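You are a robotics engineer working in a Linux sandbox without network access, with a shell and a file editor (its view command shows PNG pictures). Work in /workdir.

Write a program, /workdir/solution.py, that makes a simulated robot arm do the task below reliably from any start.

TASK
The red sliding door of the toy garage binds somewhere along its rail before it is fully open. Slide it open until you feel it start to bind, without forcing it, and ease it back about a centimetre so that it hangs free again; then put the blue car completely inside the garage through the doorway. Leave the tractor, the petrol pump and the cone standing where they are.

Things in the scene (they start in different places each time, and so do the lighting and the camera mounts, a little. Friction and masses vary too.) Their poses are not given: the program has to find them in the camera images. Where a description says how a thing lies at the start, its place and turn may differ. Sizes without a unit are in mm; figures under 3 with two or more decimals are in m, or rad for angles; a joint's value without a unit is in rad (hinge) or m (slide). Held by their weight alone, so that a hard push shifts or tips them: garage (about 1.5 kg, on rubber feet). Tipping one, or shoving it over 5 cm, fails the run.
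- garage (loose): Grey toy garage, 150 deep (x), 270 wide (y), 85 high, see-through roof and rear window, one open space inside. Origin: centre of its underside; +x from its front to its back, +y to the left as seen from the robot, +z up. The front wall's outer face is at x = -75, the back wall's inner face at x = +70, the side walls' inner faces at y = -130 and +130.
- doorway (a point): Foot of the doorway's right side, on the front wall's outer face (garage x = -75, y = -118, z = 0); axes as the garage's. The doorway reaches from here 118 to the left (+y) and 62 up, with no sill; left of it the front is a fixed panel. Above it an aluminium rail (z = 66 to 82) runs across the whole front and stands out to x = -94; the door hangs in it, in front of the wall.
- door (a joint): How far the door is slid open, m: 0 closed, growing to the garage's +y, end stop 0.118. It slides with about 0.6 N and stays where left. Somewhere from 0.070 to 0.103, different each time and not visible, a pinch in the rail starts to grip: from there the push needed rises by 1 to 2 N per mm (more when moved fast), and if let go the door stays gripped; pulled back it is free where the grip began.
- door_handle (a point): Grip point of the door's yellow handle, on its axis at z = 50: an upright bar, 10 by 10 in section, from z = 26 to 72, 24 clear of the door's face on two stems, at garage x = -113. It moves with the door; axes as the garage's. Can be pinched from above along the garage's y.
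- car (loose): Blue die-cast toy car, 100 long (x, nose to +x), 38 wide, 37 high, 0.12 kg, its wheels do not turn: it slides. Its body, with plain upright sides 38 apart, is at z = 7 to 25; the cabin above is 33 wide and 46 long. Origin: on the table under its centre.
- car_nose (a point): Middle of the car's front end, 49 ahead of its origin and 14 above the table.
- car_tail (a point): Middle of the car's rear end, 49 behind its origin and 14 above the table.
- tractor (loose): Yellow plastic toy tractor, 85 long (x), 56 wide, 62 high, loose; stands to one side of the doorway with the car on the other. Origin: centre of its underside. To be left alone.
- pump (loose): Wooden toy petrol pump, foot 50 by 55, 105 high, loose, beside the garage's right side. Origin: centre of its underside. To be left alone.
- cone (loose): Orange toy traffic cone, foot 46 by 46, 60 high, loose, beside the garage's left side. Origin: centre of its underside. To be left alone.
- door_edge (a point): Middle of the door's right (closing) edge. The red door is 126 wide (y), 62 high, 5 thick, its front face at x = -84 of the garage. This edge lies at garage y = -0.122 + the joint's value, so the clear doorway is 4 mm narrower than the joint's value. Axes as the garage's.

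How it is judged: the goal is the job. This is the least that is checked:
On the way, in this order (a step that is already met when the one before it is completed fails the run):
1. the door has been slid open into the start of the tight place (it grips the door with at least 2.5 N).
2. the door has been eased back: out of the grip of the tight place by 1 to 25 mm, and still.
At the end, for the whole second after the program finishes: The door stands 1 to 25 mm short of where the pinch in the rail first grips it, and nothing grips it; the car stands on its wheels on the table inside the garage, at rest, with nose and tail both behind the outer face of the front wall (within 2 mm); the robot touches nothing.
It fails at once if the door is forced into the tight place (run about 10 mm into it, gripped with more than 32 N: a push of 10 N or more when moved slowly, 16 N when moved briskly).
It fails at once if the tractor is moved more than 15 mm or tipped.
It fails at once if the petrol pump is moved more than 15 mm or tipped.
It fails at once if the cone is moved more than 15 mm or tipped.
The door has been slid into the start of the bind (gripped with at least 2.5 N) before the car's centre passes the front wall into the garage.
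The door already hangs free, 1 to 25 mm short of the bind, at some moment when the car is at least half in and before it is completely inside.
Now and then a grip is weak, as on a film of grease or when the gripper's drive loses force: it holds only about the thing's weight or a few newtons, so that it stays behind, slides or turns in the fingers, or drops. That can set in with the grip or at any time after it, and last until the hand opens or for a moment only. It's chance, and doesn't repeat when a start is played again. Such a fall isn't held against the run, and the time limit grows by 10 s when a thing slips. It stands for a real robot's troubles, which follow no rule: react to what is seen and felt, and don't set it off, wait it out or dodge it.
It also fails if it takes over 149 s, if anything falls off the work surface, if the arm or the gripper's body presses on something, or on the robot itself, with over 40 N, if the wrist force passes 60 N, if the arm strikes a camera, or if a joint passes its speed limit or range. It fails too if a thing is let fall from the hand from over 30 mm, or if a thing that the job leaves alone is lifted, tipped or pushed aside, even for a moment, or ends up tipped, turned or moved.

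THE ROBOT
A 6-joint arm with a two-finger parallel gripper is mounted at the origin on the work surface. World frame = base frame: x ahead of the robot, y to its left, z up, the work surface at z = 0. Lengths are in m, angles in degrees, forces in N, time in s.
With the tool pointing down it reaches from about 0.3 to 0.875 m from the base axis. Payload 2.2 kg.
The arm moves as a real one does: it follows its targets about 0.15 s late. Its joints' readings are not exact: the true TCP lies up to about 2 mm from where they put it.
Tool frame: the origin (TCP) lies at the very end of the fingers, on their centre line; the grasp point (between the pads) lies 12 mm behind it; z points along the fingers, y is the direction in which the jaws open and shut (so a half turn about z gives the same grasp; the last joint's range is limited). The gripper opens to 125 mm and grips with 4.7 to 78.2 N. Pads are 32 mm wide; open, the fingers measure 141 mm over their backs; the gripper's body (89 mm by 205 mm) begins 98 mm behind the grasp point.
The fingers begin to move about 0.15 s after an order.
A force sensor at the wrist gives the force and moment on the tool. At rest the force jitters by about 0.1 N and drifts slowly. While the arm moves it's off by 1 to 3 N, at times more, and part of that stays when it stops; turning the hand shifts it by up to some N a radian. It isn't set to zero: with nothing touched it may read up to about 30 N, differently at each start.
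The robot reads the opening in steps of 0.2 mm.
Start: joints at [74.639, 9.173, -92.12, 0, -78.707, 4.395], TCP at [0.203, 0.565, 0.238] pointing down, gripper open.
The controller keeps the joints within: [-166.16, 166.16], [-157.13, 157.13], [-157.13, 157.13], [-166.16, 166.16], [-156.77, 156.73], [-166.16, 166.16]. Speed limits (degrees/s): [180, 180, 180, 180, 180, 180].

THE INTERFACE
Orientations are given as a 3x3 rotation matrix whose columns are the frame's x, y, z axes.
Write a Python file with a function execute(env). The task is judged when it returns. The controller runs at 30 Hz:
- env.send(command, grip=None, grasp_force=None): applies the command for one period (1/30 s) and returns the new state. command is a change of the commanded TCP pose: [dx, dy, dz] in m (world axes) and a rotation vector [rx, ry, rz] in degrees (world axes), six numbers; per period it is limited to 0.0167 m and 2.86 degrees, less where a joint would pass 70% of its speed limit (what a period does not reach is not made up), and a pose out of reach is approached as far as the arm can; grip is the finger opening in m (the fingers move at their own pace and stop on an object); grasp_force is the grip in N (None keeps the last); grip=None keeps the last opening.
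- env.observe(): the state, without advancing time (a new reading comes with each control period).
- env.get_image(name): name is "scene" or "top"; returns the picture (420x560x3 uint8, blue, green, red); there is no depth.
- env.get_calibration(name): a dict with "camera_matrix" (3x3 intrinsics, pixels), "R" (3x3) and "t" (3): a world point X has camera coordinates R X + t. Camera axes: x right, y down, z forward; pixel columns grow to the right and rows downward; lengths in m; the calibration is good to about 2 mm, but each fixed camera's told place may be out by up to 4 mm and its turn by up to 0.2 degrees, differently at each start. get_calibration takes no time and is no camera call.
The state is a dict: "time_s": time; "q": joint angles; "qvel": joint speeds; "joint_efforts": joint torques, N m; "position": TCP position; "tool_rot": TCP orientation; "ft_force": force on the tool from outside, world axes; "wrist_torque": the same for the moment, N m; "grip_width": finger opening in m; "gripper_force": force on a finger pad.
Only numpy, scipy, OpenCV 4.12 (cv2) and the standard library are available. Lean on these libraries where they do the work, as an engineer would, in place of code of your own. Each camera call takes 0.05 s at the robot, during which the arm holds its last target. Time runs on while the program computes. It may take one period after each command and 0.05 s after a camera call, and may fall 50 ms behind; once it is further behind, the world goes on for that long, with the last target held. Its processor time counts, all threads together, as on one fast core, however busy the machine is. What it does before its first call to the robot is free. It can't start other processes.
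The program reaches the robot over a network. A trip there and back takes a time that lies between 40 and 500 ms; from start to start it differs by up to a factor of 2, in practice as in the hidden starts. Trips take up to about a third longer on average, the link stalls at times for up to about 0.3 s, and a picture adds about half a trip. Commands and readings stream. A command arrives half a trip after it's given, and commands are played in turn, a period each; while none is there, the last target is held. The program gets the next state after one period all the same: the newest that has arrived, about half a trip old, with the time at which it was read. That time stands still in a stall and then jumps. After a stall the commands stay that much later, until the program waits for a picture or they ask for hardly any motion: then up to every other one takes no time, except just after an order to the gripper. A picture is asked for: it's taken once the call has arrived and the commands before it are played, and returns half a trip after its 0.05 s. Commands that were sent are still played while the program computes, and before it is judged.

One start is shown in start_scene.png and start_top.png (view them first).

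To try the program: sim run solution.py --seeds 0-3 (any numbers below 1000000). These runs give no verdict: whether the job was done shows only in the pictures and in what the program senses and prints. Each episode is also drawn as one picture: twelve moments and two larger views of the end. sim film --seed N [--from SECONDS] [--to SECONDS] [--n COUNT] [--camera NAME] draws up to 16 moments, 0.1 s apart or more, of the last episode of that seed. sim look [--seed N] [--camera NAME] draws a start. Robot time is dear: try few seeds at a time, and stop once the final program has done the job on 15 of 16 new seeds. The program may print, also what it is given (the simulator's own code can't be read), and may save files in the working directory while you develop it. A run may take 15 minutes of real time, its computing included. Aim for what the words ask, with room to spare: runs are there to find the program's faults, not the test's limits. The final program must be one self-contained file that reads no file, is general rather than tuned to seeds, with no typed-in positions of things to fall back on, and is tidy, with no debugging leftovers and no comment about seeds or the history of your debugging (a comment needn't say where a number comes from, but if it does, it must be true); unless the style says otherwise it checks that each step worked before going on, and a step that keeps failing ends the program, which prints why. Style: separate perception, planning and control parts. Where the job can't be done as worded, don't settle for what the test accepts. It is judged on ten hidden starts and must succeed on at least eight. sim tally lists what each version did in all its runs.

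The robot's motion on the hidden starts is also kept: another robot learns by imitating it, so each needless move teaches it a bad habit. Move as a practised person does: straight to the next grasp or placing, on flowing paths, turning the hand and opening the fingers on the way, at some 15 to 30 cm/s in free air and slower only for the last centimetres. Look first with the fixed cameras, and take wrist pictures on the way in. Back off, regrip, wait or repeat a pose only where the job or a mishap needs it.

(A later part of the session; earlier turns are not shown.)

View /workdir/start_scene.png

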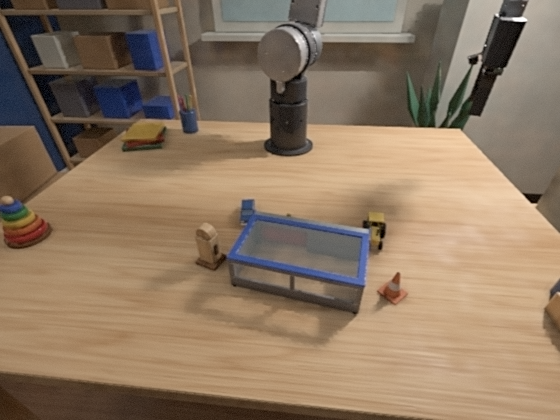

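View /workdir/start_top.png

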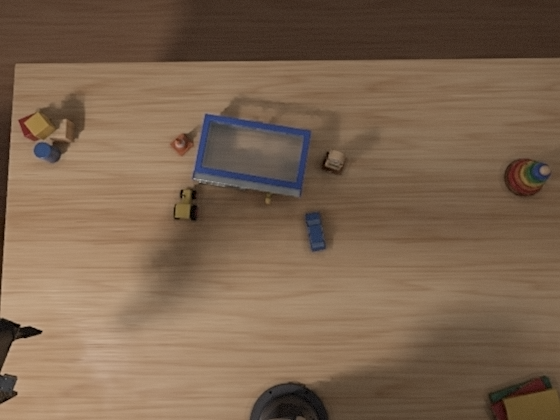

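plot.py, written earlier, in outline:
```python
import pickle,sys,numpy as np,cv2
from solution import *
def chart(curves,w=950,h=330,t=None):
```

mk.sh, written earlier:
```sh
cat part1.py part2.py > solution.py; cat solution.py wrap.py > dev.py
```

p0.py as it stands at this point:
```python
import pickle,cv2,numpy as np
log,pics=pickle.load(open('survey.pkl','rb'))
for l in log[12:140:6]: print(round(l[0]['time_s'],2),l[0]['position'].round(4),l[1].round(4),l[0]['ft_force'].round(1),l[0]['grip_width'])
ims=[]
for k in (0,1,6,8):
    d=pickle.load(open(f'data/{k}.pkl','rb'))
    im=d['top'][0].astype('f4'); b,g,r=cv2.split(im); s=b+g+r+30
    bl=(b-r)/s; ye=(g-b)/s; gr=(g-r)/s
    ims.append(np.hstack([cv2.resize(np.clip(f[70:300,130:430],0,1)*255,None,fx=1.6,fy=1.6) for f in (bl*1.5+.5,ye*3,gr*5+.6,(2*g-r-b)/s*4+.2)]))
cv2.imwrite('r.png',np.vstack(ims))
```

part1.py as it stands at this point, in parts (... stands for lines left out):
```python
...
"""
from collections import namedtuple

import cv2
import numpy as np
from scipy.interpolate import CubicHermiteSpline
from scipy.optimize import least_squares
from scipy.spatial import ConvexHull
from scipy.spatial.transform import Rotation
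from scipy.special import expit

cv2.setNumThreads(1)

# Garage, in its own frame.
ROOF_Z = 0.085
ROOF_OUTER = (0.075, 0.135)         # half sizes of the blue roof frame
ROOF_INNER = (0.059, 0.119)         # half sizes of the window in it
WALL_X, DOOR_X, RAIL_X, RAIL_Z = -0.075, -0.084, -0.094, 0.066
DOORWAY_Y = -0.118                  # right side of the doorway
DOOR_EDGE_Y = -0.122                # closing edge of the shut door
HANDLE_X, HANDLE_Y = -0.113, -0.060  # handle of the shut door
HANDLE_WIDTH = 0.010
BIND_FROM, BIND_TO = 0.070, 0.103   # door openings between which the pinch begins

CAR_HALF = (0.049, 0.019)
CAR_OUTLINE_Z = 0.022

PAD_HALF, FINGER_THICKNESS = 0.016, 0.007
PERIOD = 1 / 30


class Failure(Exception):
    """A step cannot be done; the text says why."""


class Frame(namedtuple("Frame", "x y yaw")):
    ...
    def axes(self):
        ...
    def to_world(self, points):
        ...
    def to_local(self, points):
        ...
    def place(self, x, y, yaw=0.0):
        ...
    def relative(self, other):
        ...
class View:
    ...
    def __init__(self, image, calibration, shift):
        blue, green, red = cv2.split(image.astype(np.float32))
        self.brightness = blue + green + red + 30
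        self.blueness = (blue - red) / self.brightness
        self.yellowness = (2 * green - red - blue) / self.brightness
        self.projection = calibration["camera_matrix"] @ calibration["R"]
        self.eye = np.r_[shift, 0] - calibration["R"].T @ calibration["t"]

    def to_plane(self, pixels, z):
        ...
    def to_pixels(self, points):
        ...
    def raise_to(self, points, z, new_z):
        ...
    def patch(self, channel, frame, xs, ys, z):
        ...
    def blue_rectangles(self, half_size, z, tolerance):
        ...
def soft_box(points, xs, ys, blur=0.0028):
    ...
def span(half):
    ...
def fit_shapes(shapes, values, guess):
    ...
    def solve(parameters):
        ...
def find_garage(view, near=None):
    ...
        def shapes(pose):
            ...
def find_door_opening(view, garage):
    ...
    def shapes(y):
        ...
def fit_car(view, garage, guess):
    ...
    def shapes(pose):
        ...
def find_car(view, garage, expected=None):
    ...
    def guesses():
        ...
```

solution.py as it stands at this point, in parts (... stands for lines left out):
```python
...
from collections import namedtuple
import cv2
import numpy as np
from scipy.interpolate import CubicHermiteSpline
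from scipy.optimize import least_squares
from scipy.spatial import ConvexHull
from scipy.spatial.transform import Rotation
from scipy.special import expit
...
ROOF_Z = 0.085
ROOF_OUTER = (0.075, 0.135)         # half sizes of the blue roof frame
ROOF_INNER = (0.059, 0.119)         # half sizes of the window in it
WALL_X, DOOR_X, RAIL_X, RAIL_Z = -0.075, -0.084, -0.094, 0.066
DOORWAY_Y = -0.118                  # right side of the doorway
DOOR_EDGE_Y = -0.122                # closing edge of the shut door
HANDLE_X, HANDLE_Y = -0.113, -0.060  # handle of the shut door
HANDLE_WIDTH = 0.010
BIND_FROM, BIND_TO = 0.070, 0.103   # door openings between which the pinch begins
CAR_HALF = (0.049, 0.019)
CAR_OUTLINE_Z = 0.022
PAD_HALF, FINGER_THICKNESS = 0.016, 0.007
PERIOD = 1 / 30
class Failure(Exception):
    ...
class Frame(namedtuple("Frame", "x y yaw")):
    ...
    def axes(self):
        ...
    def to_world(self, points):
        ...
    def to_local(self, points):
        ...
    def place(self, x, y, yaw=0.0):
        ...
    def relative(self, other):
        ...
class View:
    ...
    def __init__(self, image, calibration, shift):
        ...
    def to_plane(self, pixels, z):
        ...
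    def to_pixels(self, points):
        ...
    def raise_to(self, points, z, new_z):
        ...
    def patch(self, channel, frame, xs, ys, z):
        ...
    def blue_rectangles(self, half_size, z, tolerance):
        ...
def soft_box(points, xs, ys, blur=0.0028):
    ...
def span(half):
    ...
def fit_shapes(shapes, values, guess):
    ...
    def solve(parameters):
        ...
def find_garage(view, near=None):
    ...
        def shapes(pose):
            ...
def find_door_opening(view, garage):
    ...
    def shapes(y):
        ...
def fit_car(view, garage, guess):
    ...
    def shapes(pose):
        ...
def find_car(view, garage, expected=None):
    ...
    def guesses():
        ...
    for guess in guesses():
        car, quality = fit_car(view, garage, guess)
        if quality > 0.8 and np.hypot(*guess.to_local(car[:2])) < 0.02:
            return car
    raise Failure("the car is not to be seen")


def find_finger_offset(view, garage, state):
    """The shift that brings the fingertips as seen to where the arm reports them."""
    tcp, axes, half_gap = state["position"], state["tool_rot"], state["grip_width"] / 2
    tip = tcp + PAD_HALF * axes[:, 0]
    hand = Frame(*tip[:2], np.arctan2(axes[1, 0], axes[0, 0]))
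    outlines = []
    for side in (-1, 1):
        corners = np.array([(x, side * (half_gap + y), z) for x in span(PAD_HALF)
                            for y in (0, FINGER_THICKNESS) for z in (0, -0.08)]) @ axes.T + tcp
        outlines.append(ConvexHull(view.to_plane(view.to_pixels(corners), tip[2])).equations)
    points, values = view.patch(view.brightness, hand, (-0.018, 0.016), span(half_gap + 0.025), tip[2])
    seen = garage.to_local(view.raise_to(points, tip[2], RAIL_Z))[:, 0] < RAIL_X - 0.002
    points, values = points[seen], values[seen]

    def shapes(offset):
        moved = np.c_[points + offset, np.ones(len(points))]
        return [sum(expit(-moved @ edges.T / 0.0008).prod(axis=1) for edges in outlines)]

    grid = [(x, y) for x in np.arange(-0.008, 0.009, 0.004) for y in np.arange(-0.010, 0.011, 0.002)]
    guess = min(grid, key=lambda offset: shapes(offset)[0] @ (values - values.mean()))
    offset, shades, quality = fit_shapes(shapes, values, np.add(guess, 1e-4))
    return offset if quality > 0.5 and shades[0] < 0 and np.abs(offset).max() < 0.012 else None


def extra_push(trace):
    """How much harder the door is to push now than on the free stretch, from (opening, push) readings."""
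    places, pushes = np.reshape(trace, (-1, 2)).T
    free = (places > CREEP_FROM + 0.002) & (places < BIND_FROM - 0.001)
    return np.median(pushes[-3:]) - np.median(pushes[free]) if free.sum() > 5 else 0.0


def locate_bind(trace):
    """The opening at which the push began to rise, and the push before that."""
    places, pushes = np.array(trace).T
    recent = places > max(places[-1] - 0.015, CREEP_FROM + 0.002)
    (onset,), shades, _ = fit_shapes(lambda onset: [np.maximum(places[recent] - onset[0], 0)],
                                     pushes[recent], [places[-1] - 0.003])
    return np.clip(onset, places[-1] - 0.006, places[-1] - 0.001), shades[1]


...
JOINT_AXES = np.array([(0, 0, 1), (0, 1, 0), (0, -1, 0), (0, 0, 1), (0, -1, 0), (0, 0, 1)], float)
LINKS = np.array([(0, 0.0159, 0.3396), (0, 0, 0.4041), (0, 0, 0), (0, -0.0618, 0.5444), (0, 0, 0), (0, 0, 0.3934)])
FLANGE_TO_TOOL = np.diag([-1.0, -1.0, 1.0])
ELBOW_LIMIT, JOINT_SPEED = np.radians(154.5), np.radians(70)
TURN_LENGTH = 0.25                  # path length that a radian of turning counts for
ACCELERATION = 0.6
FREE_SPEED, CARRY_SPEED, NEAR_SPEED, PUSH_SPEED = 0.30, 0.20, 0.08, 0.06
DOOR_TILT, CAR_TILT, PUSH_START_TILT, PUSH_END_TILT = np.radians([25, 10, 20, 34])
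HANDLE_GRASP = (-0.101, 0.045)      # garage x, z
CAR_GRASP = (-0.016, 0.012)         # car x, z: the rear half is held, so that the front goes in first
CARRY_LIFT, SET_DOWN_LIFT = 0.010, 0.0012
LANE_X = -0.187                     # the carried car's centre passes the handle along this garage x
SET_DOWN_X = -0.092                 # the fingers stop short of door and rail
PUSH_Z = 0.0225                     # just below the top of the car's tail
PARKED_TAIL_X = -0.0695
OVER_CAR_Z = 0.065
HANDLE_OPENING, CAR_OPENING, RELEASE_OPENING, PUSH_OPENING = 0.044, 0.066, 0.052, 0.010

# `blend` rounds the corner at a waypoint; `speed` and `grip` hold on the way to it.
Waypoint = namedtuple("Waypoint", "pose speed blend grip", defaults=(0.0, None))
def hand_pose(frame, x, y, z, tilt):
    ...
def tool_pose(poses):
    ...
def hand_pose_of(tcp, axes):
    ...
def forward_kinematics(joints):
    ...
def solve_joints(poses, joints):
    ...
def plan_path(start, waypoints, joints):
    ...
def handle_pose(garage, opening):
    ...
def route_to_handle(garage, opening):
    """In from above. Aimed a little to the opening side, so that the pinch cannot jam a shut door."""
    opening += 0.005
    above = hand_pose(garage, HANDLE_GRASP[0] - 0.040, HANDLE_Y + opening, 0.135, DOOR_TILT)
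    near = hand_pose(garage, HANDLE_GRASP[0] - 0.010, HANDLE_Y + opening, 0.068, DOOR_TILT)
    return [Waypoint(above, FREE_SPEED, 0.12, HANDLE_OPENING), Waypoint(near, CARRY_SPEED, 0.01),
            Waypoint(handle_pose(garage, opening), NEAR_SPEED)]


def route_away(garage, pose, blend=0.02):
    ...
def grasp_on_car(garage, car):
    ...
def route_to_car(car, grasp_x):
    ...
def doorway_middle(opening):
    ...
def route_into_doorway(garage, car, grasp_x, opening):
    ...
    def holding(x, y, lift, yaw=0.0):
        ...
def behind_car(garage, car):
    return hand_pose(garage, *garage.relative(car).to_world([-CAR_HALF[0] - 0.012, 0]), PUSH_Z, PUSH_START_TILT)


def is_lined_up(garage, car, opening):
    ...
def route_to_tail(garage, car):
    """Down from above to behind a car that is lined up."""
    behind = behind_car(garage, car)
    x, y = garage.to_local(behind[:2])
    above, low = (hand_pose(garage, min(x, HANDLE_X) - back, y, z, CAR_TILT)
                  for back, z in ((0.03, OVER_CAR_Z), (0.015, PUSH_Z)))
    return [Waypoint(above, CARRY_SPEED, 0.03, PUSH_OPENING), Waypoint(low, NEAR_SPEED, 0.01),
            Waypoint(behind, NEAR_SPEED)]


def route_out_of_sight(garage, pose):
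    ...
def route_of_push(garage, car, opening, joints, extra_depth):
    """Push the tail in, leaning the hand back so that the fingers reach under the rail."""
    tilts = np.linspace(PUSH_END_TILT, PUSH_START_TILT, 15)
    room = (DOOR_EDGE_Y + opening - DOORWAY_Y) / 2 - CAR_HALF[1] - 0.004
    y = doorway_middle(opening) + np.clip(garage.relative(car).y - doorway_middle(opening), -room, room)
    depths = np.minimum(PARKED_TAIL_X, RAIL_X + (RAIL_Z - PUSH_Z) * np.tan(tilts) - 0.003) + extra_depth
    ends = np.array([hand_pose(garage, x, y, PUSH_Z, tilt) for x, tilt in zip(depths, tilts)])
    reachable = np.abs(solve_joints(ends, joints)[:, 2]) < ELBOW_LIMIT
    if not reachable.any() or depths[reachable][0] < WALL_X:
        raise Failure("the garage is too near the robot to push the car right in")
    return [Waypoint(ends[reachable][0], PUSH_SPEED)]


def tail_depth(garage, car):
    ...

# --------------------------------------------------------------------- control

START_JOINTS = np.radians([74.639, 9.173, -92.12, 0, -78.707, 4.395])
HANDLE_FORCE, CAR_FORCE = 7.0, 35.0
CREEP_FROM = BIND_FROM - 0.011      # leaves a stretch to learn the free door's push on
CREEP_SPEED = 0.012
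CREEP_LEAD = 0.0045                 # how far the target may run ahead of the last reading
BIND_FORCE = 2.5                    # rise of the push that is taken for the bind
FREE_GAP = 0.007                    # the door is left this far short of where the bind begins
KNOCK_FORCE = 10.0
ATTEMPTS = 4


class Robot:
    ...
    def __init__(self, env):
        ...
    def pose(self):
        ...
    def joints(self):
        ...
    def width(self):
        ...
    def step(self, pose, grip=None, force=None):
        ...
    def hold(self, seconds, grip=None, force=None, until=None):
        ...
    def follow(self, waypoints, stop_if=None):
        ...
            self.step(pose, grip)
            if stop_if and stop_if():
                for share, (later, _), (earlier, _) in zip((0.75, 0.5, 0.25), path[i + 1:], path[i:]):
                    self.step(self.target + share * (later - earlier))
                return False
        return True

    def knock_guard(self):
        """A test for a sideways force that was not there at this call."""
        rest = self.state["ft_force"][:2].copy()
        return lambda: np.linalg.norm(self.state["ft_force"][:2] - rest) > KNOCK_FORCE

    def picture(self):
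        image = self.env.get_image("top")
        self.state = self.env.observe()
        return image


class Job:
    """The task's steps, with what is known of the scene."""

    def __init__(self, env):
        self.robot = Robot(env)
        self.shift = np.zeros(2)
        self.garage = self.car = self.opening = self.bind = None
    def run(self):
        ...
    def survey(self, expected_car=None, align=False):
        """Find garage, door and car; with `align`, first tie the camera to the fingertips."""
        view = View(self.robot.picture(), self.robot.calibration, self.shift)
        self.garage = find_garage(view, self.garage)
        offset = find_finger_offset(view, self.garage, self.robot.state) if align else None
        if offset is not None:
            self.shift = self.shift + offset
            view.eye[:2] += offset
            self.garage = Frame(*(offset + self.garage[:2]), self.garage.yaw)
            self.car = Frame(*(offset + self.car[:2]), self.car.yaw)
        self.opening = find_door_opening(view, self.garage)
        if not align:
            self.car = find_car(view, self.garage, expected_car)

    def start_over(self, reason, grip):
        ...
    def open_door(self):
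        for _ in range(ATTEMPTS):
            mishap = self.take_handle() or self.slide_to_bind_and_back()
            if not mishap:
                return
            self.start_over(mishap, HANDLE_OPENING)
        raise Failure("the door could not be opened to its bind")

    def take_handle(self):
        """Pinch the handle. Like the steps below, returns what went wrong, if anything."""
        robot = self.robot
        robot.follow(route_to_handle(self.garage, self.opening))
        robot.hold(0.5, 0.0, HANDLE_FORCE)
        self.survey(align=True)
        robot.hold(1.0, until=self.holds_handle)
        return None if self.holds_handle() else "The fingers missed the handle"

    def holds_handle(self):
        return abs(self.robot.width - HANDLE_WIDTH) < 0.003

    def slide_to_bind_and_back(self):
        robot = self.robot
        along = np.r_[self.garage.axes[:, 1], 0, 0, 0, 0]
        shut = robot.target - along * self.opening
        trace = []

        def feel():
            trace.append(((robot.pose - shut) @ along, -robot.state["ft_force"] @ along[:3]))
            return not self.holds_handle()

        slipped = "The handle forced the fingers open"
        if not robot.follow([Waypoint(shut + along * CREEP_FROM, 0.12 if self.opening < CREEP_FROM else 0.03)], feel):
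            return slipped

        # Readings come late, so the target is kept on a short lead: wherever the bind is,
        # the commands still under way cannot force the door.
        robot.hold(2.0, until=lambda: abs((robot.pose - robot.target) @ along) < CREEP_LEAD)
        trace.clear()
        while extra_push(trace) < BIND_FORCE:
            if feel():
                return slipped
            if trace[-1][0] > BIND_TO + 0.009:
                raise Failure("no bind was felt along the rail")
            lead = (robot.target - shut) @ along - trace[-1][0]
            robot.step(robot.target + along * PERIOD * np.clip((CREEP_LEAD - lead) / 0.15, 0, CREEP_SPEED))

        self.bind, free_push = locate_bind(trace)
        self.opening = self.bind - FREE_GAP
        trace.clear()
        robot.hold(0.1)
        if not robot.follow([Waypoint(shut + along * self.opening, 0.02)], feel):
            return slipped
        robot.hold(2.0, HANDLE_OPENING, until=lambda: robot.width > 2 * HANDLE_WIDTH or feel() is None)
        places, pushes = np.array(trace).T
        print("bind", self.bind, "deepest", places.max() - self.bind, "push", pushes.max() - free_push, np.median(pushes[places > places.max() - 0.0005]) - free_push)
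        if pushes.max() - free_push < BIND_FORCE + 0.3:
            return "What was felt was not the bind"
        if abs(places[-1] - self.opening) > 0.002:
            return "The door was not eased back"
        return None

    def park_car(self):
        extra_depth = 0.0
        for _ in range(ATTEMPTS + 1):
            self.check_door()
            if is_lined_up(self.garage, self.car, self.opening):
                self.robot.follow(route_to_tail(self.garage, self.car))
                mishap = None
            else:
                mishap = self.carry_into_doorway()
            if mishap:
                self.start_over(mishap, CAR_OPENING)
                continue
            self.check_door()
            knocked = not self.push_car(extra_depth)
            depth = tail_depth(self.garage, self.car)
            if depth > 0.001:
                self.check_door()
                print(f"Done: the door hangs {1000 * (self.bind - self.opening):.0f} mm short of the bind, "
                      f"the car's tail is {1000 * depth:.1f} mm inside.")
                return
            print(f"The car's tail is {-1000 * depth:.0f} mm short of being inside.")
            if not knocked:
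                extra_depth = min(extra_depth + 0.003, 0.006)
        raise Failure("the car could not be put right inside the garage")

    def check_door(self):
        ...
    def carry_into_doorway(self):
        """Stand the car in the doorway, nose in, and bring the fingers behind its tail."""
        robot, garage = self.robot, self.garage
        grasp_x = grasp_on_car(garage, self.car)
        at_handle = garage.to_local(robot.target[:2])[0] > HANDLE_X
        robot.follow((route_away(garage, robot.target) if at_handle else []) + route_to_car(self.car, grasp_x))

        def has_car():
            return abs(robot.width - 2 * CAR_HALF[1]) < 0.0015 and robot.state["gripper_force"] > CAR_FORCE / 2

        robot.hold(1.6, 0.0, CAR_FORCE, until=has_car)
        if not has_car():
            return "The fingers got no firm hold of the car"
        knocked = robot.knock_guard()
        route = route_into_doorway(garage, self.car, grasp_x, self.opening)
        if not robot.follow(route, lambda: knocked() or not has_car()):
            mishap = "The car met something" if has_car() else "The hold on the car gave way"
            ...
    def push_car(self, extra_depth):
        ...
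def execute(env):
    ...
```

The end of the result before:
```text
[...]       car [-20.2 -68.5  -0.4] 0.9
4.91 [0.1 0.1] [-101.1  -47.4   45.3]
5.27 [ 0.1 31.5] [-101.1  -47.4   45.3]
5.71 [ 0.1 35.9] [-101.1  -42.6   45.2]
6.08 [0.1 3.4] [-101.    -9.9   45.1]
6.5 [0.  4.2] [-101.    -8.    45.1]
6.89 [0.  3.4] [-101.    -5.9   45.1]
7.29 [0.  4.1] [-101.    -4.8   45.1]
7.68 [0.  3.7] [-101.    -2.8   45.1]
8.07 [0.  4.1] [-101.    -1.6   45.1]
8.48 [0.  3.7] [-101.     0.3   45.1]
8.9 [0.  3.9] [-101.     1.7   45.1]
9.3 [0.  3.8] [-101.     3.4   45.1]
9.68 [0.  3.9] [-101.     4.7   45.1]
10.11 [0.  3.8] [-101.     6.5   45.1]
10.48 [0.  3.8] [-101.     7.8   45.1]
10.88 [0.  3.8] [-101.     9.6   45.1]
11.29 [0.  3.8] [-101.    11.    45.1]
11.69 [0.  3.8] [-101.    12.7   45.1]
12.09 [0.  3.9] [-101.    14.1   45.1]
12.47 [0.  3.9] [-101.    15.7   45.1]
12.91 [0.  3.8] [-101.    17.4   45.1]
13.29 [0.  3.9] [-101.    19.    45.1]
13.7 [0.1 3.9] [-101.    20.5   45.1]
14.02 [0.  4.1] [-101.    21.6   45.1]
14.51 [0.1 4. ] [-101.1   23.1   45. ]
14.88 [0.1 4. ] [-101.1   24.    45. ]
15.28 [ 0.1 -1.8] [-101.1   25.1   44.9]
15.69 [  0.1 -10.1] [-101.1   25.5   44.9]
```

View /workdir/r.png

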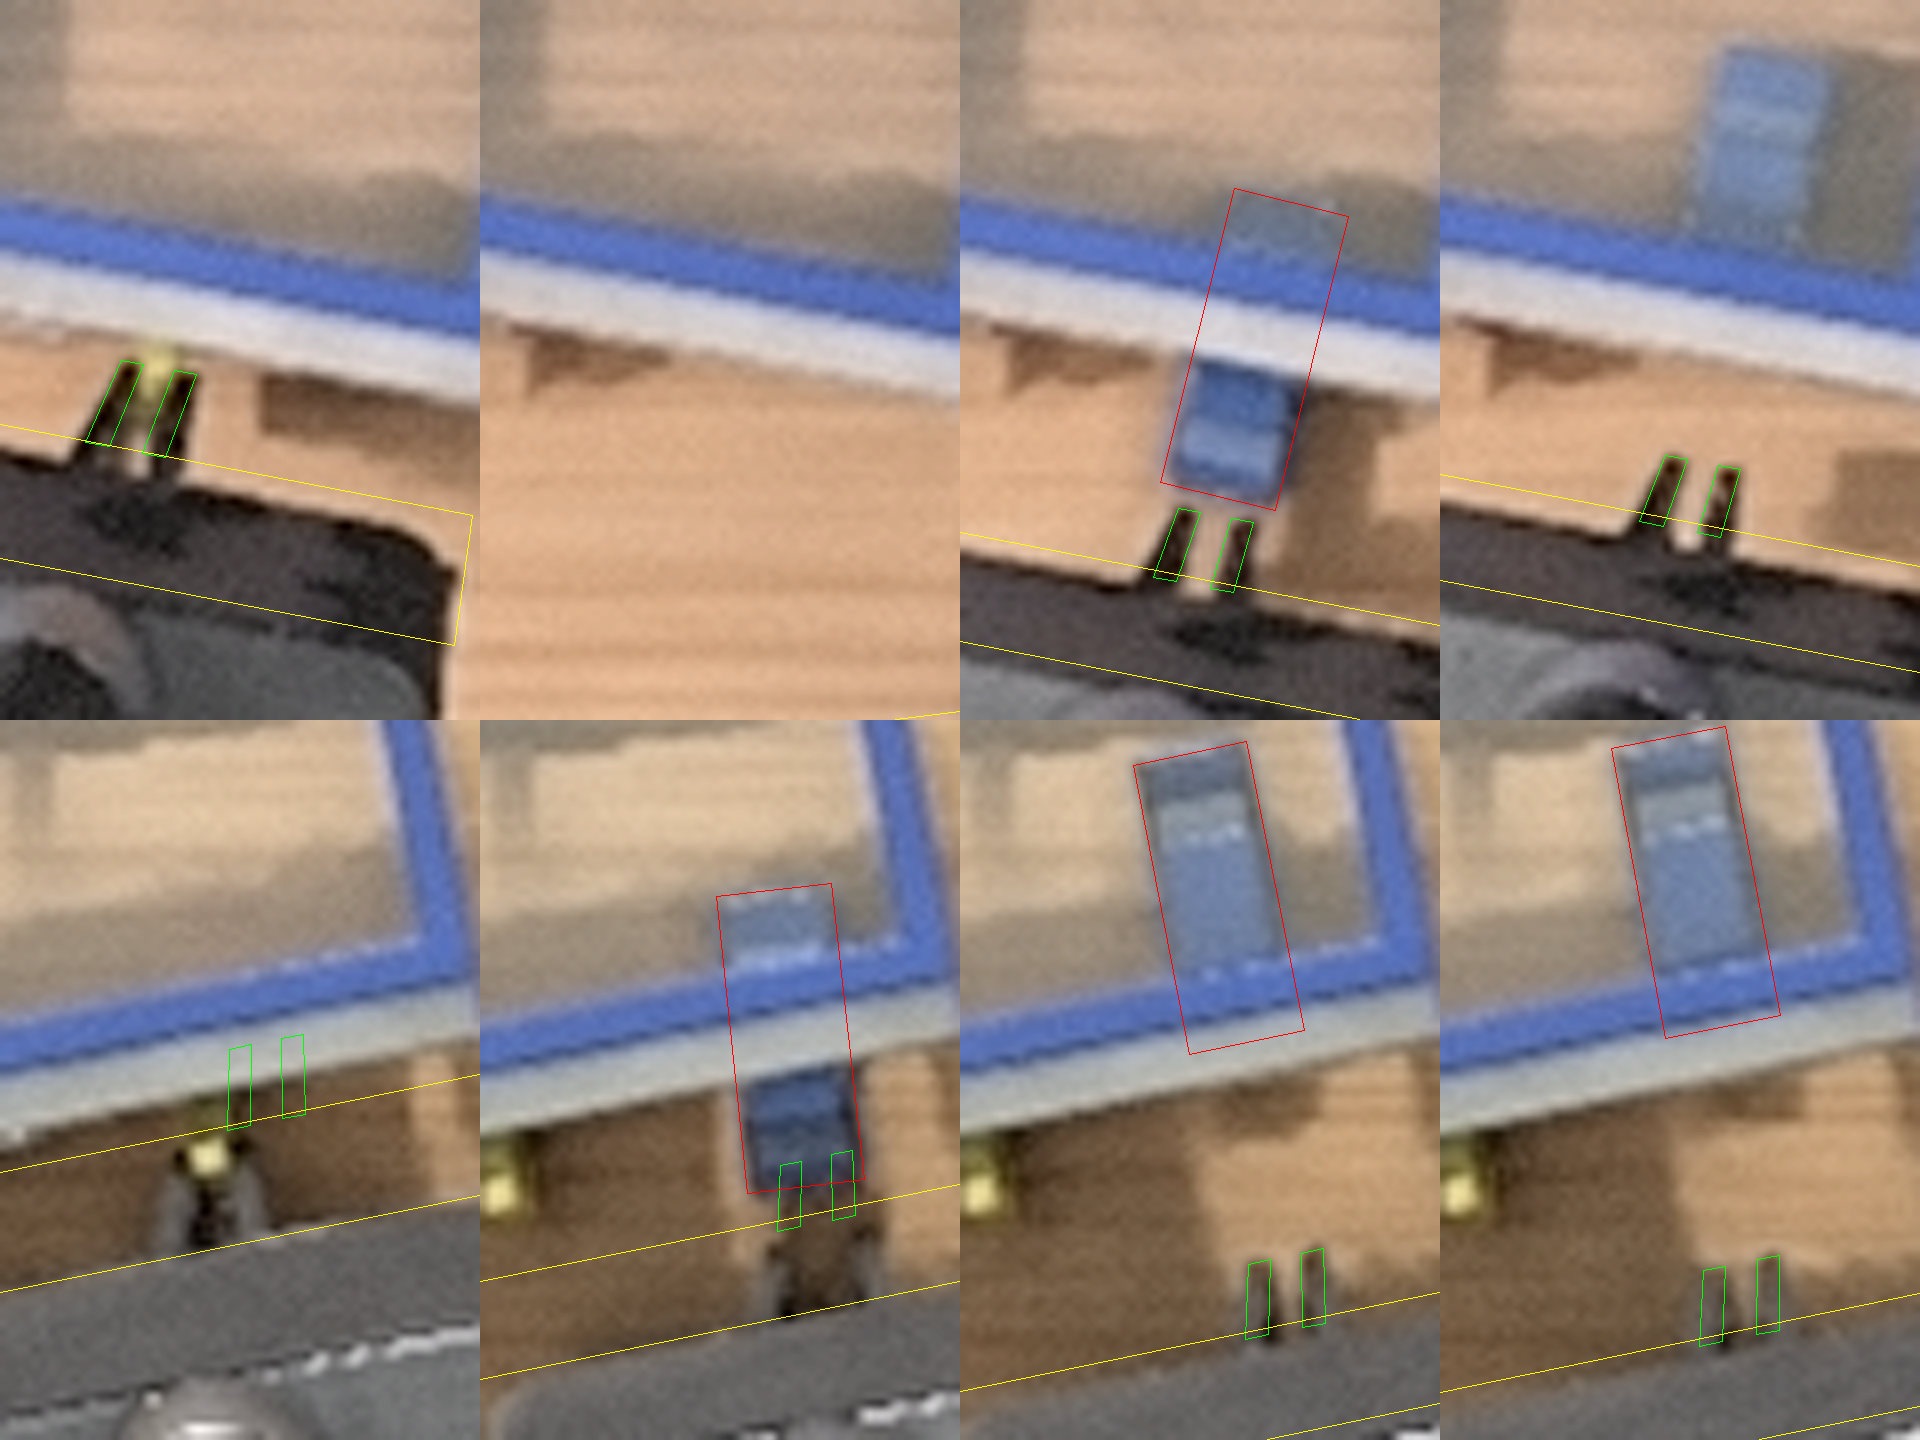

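```bash
cd /workdir; cat > p4.py <<'E'
from plot import *
def edge(v,im,s,X=.020,Z=-.110):
    tcp,ax=s['position'],s['tool_rot']; e=tcp+ax@[X,0,Z]; fr=Frame(e[0],e[1],np.arctan2(ax[1,0],ax[0,0])); out=[]
    red=im[...,2].astype('f4')-im[...,0]
    for y in (-.075,-.06,-.045,.045,.06,.075):
        P,val=v.patch(red,fr,(-.018,.018),(y-.0075,y+.0075),e[2]); x=fr.to_local(P)[:,0]
        p,sh,q=fit_shapes(lambda p:[expit((x-p[0])/.0025)],val,[.001]); out.append((-p[0]*1e3,q))
    return np.array(out)
for k in (0,1):
    log,pics,g,T,L,F=load(k)
    for n,im,c,s,i in pics[1:5]:
        if n!='top':continue
        v=View(im,c,np.zeros(2)); o=edge(v,im,s); print(k,round(np.degrees(hand_pose_of(s['position'],s['tool_rot'])[4])),o[:,0].round(1),o[:,1].round(2))
_,pp=pickle.load(open('survey.pkl','rb'))
for n,im,c,s in pp:
    if n=='top':
        v=View(im,c,np.zeros(2)); o=edge(v,im,s); print('sv',o[:,0].round(1),o[:,1].round(2),find_finger_offset(v,Frame(5,0,0),s))
GF=np.array([l[0]['gripper_force'] for l in log])
for i in np.where((T>24.9)&(T<27)|(T>30.9)&(T<32.3))[0][::2]: print(round(T[i],2),L[i].round(1),(F[i]-F[T<24.8][-1]).round(1),round(GF[i],1),log[i][0]['q'][2:].round())
E
python3 p4.py
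```

```text
0 26 [-0.4 -1.  -1.3 -1.9 -1.5 -1.6] [0.99 1.   1.   1.   1.   1.  ]
0 11 [-3.8  1.9  0.9 -1.5 -3.1 -4.5] [0.93 0.91 0.89 0.94 0.96 0.98]
0 21 [-2.4 -2.8 -2.8 -3.5 -3.3 -3.6] [0.99 1.   1.   1.   1.   1.  ]
0 21 [-3.1 -3.3 -3.7 -5.2 -4.8 -4.7] [0.99 0.99 0.99 1.   1.   1.  ]
1 25 [3.9 3.  1.6 1.8 2.1 2.6] [0.99 0.95 0.99 1.   1.   0.99]
1 20 [ 2.1  0.8 -0.7 -0.2 -0.2  0.2] [0.98 0.98 0.99 0.99 0.99 0.99]
1 20 [ 0.4 -0.9 -1.8 -0.9 -0.7 -0.7] [0.98 0.98 0.99 1.   1.   1.  ]
1 20 [ 0.8 -0.9 -1.5 -0.5 -0.1  0.1] [0.96 0.99 0.98 1.   1.   1.  ]
sv [-2.  -2.5 -3.1 -2.8 -2.6 -2.6] [1. 1. 1. 1. 1. 1.] None
sv [ 4.8  3.2 -2.4 -2.1  1.9  4. ] [0.97 0.94 0.73 1.   0.96 1.  ] [-0.00166372 -0.00089636]
sv [3.9 3.7 3.  2.2 5.  5.2] [1.   1.   0.95 0.96 1.   1.  ] None
sv [3.9 3.9 1.8 2.7 5.2 5.4] [1.   1.   0.95 0.95 1.   1.  ] [-0.0017709  -0.00119283]
24.93 [-131.9  -80.3   23.3] [-0.1  0.1  0.4] 0.0 [-142.   -8.  -29.   17.]
25.0 [-129.6  -80.2   23.2] [ 0.1 -0.5  0.2] 0.0 [-142.   -8.  -28.   17.]
25.07 [-127.1  -80.1   22.9] [-0.3 -0.4  0.5] 0.0 [-143.   -9.  -27.   18.]
25.12 [-124.8  -80.    22.7] [ 0.1 -0.1  0.3] 0.0 [-143.   -9.  -26.   18.]
25.19 [-121.9  -79.8   22.5] [ 0.1 -0.4  0.2] 0.0 [-143.  -10.  -25.   19.]
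25.27 [-119.5  -79.9   22. ] [-3.8 -0.3  3.8] 1.8 [-143.  -11.  -24.   20.]
25.33 [-117.   -80.    21.7] [-5.6 -0.5  4.7] 2.3 [-144.  -11.  -23.   20.]
25.35 [-116.1  -79.9   21.8] [-5.2 -0.6  4. ] 2.1 [-144.  -12.  -23.   21.]
25.42 [-112.4  -79.4   22.1] [-3.   0.1  2.1] 1.1 [-144.  -12.  -22.   21.]
25.54 [-106.4  -78.9   22.4] [-2.3 -0.7 -0.1] 0.8 [-144.  -14.  -20.   23.]
25.61 [-103.5  -78.8   22.3] [-2.3 -0.1  1. ] 0.9 [-144.  -15.  -19.   24.]
25.68 [-100.5  -78.6   22.4] [-2.1 -0.9  0.4] 0.8 [-145.  -16.  -18.   25.]
25.73 [-97.8 -78.2  22.4] [-2.  -1.   0.2] 0.8 [-145.  -17.  -17.   26.]
25.8 [-94.8 -77.8  22.4] [-2.6 -0.2  0.1] 0.8 [-145.  -19.  -16.   28.]
25.82 [-93.7 -77.5  22.5] [-1.8 -0.5  0.7] 0.7 [-145.  -19.  -16.   28.]
25.85 [-92.6 -77.3  22.4] [-1.5 -0.2  0.7] 0.7 [-145.  -20.  -16.   29.]
25.92 [-89.5 -76.7  22.6] [-1.7 -0.2  0.2] 0.7 [-146.  -22.  -15.   30.]
26.06 [-83.  -76.1  22.7] [-0.4 -0.7 -0.3] 0.6 [-146.  -26.  -12.   35.]
26.12 [-80.  -75.9  22.8] [-1.4  0.1 -1. ] 0.5 [-147.  -29.  -11.   38.]
26.21 [-77.4 -75.8  22.4] [-2.8 -0.2  0.9] 1.2 [-147.  -33.  -10.   41.]
26.28 [-74.9 -75.4  22.7] [-1.2 -0.7 -0.6] 0.5 [-147.  -36.   -9.   43.]
26.31 [-73.6 -75.3  22.9] [-0.6 -0.3 -1.3] 0.4 [-148.  -37.   -8.   45.]
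26.38 [-71.6 -75.   22.9] [-1.5  0.  -1.3] 0.4 [-148.  -41.   -8.   48.]
26.48 [-70.1 -75.   22.4] [-3.3  0.1  1.1] 1.3 [-148.  -45.   -7.   52.]
26.54 [-69.5 -74.8  22.4] [-3.7 -0.4  1.4] 1.4 [-148.  -46.   -6.   53.]
26.59 [-69.2 -74.8  22.4] [-3.2  0.   0.9] 1.2 [-148.  -47.   -6.   54.]
26.66 [-69.1 -74.9  22.5] [-2.5 -0.1  0.5] 0.9 [-148.  -47.   -6.   54.]
26.72 [-69.1 -74.8  22.5] [-1.8  0.3  0.5] 0.5 [-148.  -47.   -6.   53.]
26.78 [-70.4 -75.6  21.8] [-0.5 -0.2  0. ] 0.0 [-148.  -46.   -6.   52.]
26.8 [-71.3 -76.1  21.4] [-1.6 -0.4 -0.5] 0.0 [-148.  -45.   -7.   52.]
26.8 [-71.3 -76.1  21.4] [-1.6 -0.4 -0.5] 0.0 [-148.  -45.   -7.   52.]
26.98 [-76.4 -77.7  23.8] [-0.3  0.5 -0.2] 0.0 [-148.  -35.   -9.   43.]
30.98 [-79.4 -68.7  22.5] [-0.2 -0.5 -0.3] 0.0 [-139.  -13.  -22.   22.]
31.04 [-78.1 -68.8  22.6] [-0.8 -0.  -0.1] 0.0 [-139.  -14.  -21.   23.]
31.1 [-77.  -68.8  22.6] [-0.  -0.  -0.5] 0.0 [-140.  -15.  -20.   25.]
31.17 [-75.7 -68.9  22.7] [-0.7  0.1  0. ] 0.0 [-141.  -17.  -18.   26.]
31.18 [-75.4 -68.9  22.7] [-0.4  0.3 -0.1] 0.0 [-141.  -17.  -18.   27.]
31.23 [-74.3 -69.   22.8] [-0.8  0.5  0.3] 0.0 [-142.  -19.  -17.   28.]
31.3 [-73.  -69.   22.9] [-0.5  0.   0.1] 0.0 [-142.  -21.  -16.   31.]
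31.41 [-70.8 -68.2  23.1] [-0.9 -0.1  0.4] 0.0 [-144.  -26.  -13.   35.]
31.5 [-69.1 -68.1  23.3] [-1.4  0.5  0.5] 0.5 [-145.  -31.  -11.   40.]
31.54 [-68.8 -68.2  23. ] [-2.9  0.6  1.2] 1.2 [-146.  -34.  -10.   43.]
31.55 [-68.7 -68.2  23. ] [-3.5  0.5  1.7] 1.3 [-146.  -34.  -10.   43.]
31.62 [-68.  -68.2  22.9] [-4.   0.3  2. ] 1.6 [-146.  -39.   -9.   47.]
31.78 [-66.9 -67.9  22.7] [-4.6 -0.5  3.3] 1.9 [-148.  -47.   -7.   55.]
31.82 [-66.8 -67.9  22.7] [-5.1 -0.4  3.7] 2.0 [-148.  -49.   -7.   56.]
31.88 [-66.7 -67.8  22.6] [-5.9 -0.7  4.2] 2.4 [-148.  -50.   -7.   58.]
31.97 [-66.4 -67.7  22.7] [-4.3 -0.2  2.4] 1.7 [-148.  -51.   -6.   58.]
32.02 [-66.1 -67.6  22.9] [-2.8 -0.3  1. ] 1.1 [-148.  -51.   -6.   59.]
32.09 [-66.4 -67.6  22.8] [-0.9  0.2 -0.2] 0.2 [-148.  -51.   -6.   58.]
32.16 [-67.8 -68.3  22.1] [-0.9 -0.2 -1.1] 0.0 [-148.  -49.   -7.   57.]
32.22 [-69.1 -69.   22.1] [-1.4 -0.5 -1. ] 0.0 [-148.  -47.   -7.   55.]
32.28 [-69.6 -68.9  22.7] [-0.6  0.  -0.4] 0.0 [-148.  -46.   -7.   53.]
```

```bash
cd /workdir; python3 - <<'E'
s=open('part1.py').read()
s=s.replace("from scipy.spatial import ConvexHull\n","")
s=s.replace("PAD_HALF, FINGER_THICKNESS = 0.016, 0.007\n","PAD_HALF = 0.016\nBODY_EDGE = (0.025, 0.0, -0.127)    # tool frame: middle of the gripper body's lower front edge\n")
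s=s.replace('''        self.brightness = blue + green + red + 30
        self.blueness = (blue - red) / self.brightness
        self.yellowness = (2 * green - red - blue) / self.brightness
''','''        brightness = blue + green + red + 30
        self.warmth = red - blue
        self.blueness = (blue - red) / brightness
        self.yellowness = (2 * green - red - blue) / brightness
''')
open('part1.py','w').write(s)
s=open('part2.py').read()
a=s.index('def find_finger_offset'); b=s.index('def extra_push')
s=s[:a]+'''def find_camera_offset(view, garage, state):
    """The shift that brings a hand pinching the handle, as seen, to where the arm reports it.

    Sideways it comes from the handle, forward from the grey gripper body's edge against the wood.
    """
    tcp, axes = state["position"], state["tool_rot"]
    sideways = garage.to_local(tcp[:2])[1] - HANDLE_Y - find_door_opening(view, garage)
    middle = tcp + axes @ BODY_EDGE
    edge, seen = Frame(*middle[:2], garage.yaw), []
    for y in (-0.075, -0.060, -0.045, 0.045, 0.060, 0.075):
        points, values = view.patch(view.warmth, edge, span(0.018), (y - 0.0075, y + 0.0075), middle[2])
        ahead = edge.to_local(points)[:, 0]
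        (x,), shades, quality = fit_shapes(lambda x: [expit((ahead - x[0]) / 0.0025)], values, [0.001])
        if quality > 0.9 and shades[0] > 0 and abs(x) < 0.012:
            seen.append(x)
    print("align", np.round(np.multiply(seen, -1e3), 1), round(sideways * 1e3, 1))
    return garage.axes @ (-np.median(seen) if seen else 0.0, sideways)


'''+s[b:]
s=s.replace('''        offset = find_finger_offset(view, self.garage, self.robot.state) if align else None
        if offset is not None:
''','''        if align and self.holds_handle():
            offset = find_camera_offset(view, self.garage, self.robot.state)
''').replace("tie the camera to the fingertips","tie the camera to the hand")
s=s.replace('''    """In from above. Aimed a little to the opening side, so that the pinch cannot jam a shut door."""
    opening += 0.005
''','''    """In from above, aimed a little off so that the pinch jams the door neither shut nor into the bind."""
    opening += 0.005 if opening < BIND_FROM / 2 else -0.002
''')
s=s.replace("PUSH_Z = 0.0225                     # just below the top of the car's tail","PUSH_START_Z, PUSH_END_Z = 0.018, 0.0225  # rising up the car's tail, so that friction cannot press it down")
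s=s.replace("0.012, 0]), PUSH_Z,","0.012, 0]), PUSH_START_Z,").replace("(0.015, PUSH_Z)","(0.015, PUSH_START_Z)").replace("RAIL_Z - PUSH_Z","RAIL_Z - PUSH_END_Z").replace("x, y, PUSH_Z, tilt","x, y, PUSH_END_Z, tilt")
s=s.replace('''CREEP_LEAD = 0.0045                 # how far the target may run ahead of the last reading
BIND_FORCE = 2.5 ''','''BIND_DEPTH = 0.006                  # the target never gets farther into the bind than this
BIND_SLOPE = 600.0                  # least rise of the push in the bind, N/m
BIND_FORCE = 1.6 ''')
a=s.index('    def slide_to_bind_and_back'); b=s.index('    def park_car')
s=s[:a]+'''    def slide_door(self):
        """Slide the pinched door into the start of its bind, ease it back and let go."""
        robot = self.robot
        rail = Rail(robot, self.garage, self.opening)
        if self.bind is None:
            if not (rail.slide_to(CREEP_FROM) and rail.creep_to_bind()):
                return "The handle forced the fingers open"
            bind, free_push = locate_bind(rail.trace)
        else:
            bind, free_push = self.bind, -np.inf

        rail.ease_back_and_release(bind - FREE_GAP)
        places, pushes, held = np.array(rail.trace).T
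        print("bind", round(bind, 4), "deepest", round(places.max() - bind, 4), "push", round(pushes.max() - free_push, 1), round(np.sort(pushes)[-5] - free_push, 1))
        if np.sort(pushes)[-5] < free_push + BIND_FORCE:
            return "What was felt was not the bind"
        self.bind, self.opening = bind, places[held > 0][-1]
        return None if abs(bind - FREE_GAP - self.opening) < 0.002 else "The door did not follow the hand back"

'''+s[b:]
s=s.replace("self.slide_to_bind_and_back()","self.slide_door()")
s=s.replace('''    def holds_handle(self):
        return abs(self.robot.width - HANDLE_WIDTH) < 0.003

''','')
s=s.replace("self.holds_handle","robot.holds_handle").replace("if align and robot.holds","if align and self.robot.holds")
s=s.replace('''    def knock_guard''','''    def holds_handle(self):
        return abs(self.width - HANDLE_WIDTH) < 0.002

    def holds_car(self):
        return abs(self.width - 2 * CAR_HALF[1]) < 0.002 and self.state["gripper_force"] > CAR_FORCE / 2

    def knock_guard''')
s=s.replace('''
        def has_car():
            return abs(robot.width - 2 * CAR_HALF[1]) < 0.0015 and robot.state["gripper_force"] > CAR_FORCE / 2

''','').replace("has_car","robot.holds_car")
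s=s.replace('''class Job:''','''class Rail:
    """Moves the pinched door along its rail and records (opening, push, held) readings."""

    def __init__(self, robot, garage, opening):
        self.robot = robot
        self.along = np.r_[garage.axes[:, 1], 0, 0, 0, 0]
        self.shut = robot.target - self.along * opening
        self.trace = []

    def opening_at(self, pose):
        return (pose - self.shut) @ self.along

    def feel(self):
        """Record a reading; returns whether the handle is still held."""
        robot = self.robot
        push = -robot.state["ft_force"] @ self.along[:3]
        self.trace.append((self.opening_at(robot.pose), push, robot.holds_handle()))
        return robot.holds_handle()

    def slide_to(self, opening):
        """Go briskly to an opening short of any bind; returns whether the handle stayed held."""
        robot = self.robot
        speed = 0.12 if self.opening_at(robot.target) < opening else 0.03
        held = robot.follow([Waypoint(self.shut + self.along * opening, speed)], lambda: not robot.holds_handle())
        robot.hold(2.0, until=lambda: self.opening_at(robot.pose) < opening + 0.001)
        return held

    def creep_to_bind(self):
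        """Open on until the push rises; returns whether the handle stayed held.

        Readings come late, so the target is kept on a short lead from the last one, and
        on a shorter one as the push rises: commands still under way cannot force the door.
        """
        robot = self.robot
        while self.feel():
            felt, rise = self.trace[-1][0], extra_push(self.trace)
            if rise > BIND_FORCE:
                return True
            if felt > BIND_TO + BIND_DEPTH + 0.002:
                raise Failure("no bind was felt along the rail")
            room = felt + BIND_DEPTH - max(rise, 0) / BIND_SLOPE - self.opening_at(robot.target)
            robot.step(robot.target + self.along * PERIOD * np.clip(room / 0.1, 0, CREEP_SPEED))
            if len(self.trace) * PERIOD > 30:
                raise Failure("the door does not slide")
        return False

    def ease_back_and_release(self, opening):
        robot = self.robot
        for pose, _ in plan_path(robot.target, [Waypoint(self.shut + self.along * opening, 0.02)], robot.joints):
            robot.step(pose)
            self.feel()
        robot.hold(0.1)
        for _ in range(round(2.0 / PERIOD)):
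            robot.step(robot.target, HANDLE_OPENING)
            if not self.feel() and abs(self.trace[-1][0] - opening) < 0.002:
                break


class Job:''')
s=s.replace('''    """How much harder the door is to push now than on the free stretch, from (opening, push) readings."""
    places, pushes = np.reshape(trace, (-1, 2)).T''','''    """How much harder the door is to push now than on the stretch that is always free."""
    places, pushes, _ = np.array(trace).T''').replace('''    places, pushes = np.array(trace).T
    recent''','''    places, pushes, _ = np.array(trace).T
    recent''').replace("np.median(pushes[-3:])","np.median(pushes[-5:])")
s=s.replace("places[-1] - 0.006, places[-1] - 0.001","places[-1] - 0.004, places[-1] - 0.0005").replace("[places[-1] - 0.003])","[places[-1] - 0.002])")
s=s.replace("if depth > 0.001:","if depth > 0:")
open('part2.py','w').write(s)
s=open('an.py').read()
open('an.py','w').write('''import sys,io,contextlib
from plot import *
rows=[]
for k in sys.argv[1:]:
    log,pics,g,T,L,F=load(k); i=pics[1][4]; n,im,c,s,_=pics[1]
    with contextlib.redirect_stdout(io.StringIO()): off=find_camera_offset(View(im,c,np.zeros(2)),g,s)
    L=L-np.r_[off@g.axes*1e3,0]
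    j=[n for n,l in enumerate(log) if n>i and l[2] and l[2]>.02][0]+25
    GF=np.array([l[0]['gripper_force'] for l in log]); i2=pics[2][4]; i3=pics[min(3,len(pics)-1)][4]
    ims=[]
    for n,im,c,s,_ in pics[1:4]:
        v=View(im,c,np.zeros(2));Z=3.3;u,w=v.to_pixels(np.r_[g.to_world([-.07,-.04]),.04][None])[0].astype(int)-[45,50]
        ims.append(cv2.convertScaleAbs(cv2.resize(im[w:w+100,u:u+90],(270,300),interpolation=cv2.INTER_CUBIC),alpha=1.5))
    try:
        car=g.relative(find_car(View(pics[2][1],c,np.zeros(2)),g,g.place(-.076,L[i2,1]/1e3)))
        m=i2+np.argmax(GF[i2:i3]>.1); print(k,'tail seen',round(car.x*1e3-49,1),'contact',L[m-1:m+1,0].round(1),'end',L[i2:i3,0].max().round(1),'q5',min(abs(l[0]['q'][4]) for l in log).round(),'q3',min(l[0]['q'][2] for l in log).round())
    except Exception as e: print(e)
    rows.append(np.hstack([chart([(L[i:j,1],F[i:j,1]-F[i,1])],500,300,'Fy vs y '+k),chart([(T[j:],F[j:,n]-F[j,n]) for n in range(3)],650,300)]+(ims+[ims[0]*0]*3)[:3]))
cv2.imwrite('r.png',np.vstack(rows))
''')
E
sh mk.sh; sim run dev.py --seeds 1-4; python3 an.py 2 3 4 5
```

View /workdir/r.png

```text
seed 1: ran (25.84 s, 0.06 s of it while the program computed)
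  peaks (forces smoothed over 0.04 s; joint_speed as a share of its limit): {'wrist_N': 16.33, 'joint_speed': 0.36}
  printed:
    align [2.6 1.7 0.5 0.8 1.  1.6] -5.8
    bind 0.0862 deepest 0.0039 push 3.1 2.8
    placed [-1.4  0.5 -2. ] 0.008987371166133212
    Done: the door hangs 9 mm short of the bind, the car's tail is 2.2 mm inside.
    log 5
seed 2: ran (26.18 s, 0.05 s of it while the program computed)
  peaks (forces smoothed over 0.04 s; joint_speed as a share of its limit): {'wrist_N': 13.84, 'joint_speed': 0.37}
  printed:
    align [-4.2 -4.5 -5.  -4.4 -4.  -3.9] -2.4
    bind 0.0968 deepest 0.0062 push 3.7 3.4
    placed [-1.6 -0.7 -0.7] 0.005908630763676842
    Done: the door hangs 6 mm short of the bind, the car's tail is 2.3 mm inside.
    log 4
seed 3: ran (24.52 s, 0.06 s of it while the program computed)
  peaks (forces smoothed over 0.04 s; joint_speed as a share of its limit): {'wrist_N': 13.13, 'joint_speed': 0.38}
  printed:
    align [-1.1 -0.3 -0.4  0.1  0.2  0.4] 1.9
    bind 0.0873 deepest 0.0051 push 3.9 3.6
    placed [-1.7 -0.8 -0.6] 0.005374638408918109
    Done: the door hangs 6 mm short of the bind, the car's tail is 2.5 mm inside.
    log 2
seed 4: ran (24.49 s, 0.06 s of it while the program computed)
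  peaks (forces smoothed over 0.04 s; joint_speed as a share of its limit): {'wrist_N': 15.19, 'joint_speed': 0.37}
  printed:
    align [3.2 3.  3.4 3.4 3.4 3.5] 2.1
    bind 0.0855 deepest 0.0039 push 2.3 2.2
    placed [-1.  -0.7 -1.9] 0.0072599021067935865
    Done: the door hangs 8 mm short of the bind, the car's tail is 2.4 mm inside.
    log 3
seed 1 drawn, picture: /workdir/pics/film_19_1.png
seed 2 drawn, picture: /workdir/pics/film_19_2.png
seed 3 drawn, picture: /workdir/pics/film_19_3.png
seed 4 drawn, picture: /workdir/pics/film_19_4.png
4 run
2 tail seen -126.7 contact [-126.4 -125.3] end -69.5 q5 17.0 q3 -137.0
3 tail seen -126.0 contact [-125.3 -124.1] end -68.8 q5 6.0 q3 -139.0
4 tail seen -126.7 contact [-127.1 -125.9] end -69.4 q5 16.0 q3 -147.0
5 tail seen -126.5 contact [-125.3 -124.4] end -68.9 q5 6.0 q3 -148.0
```

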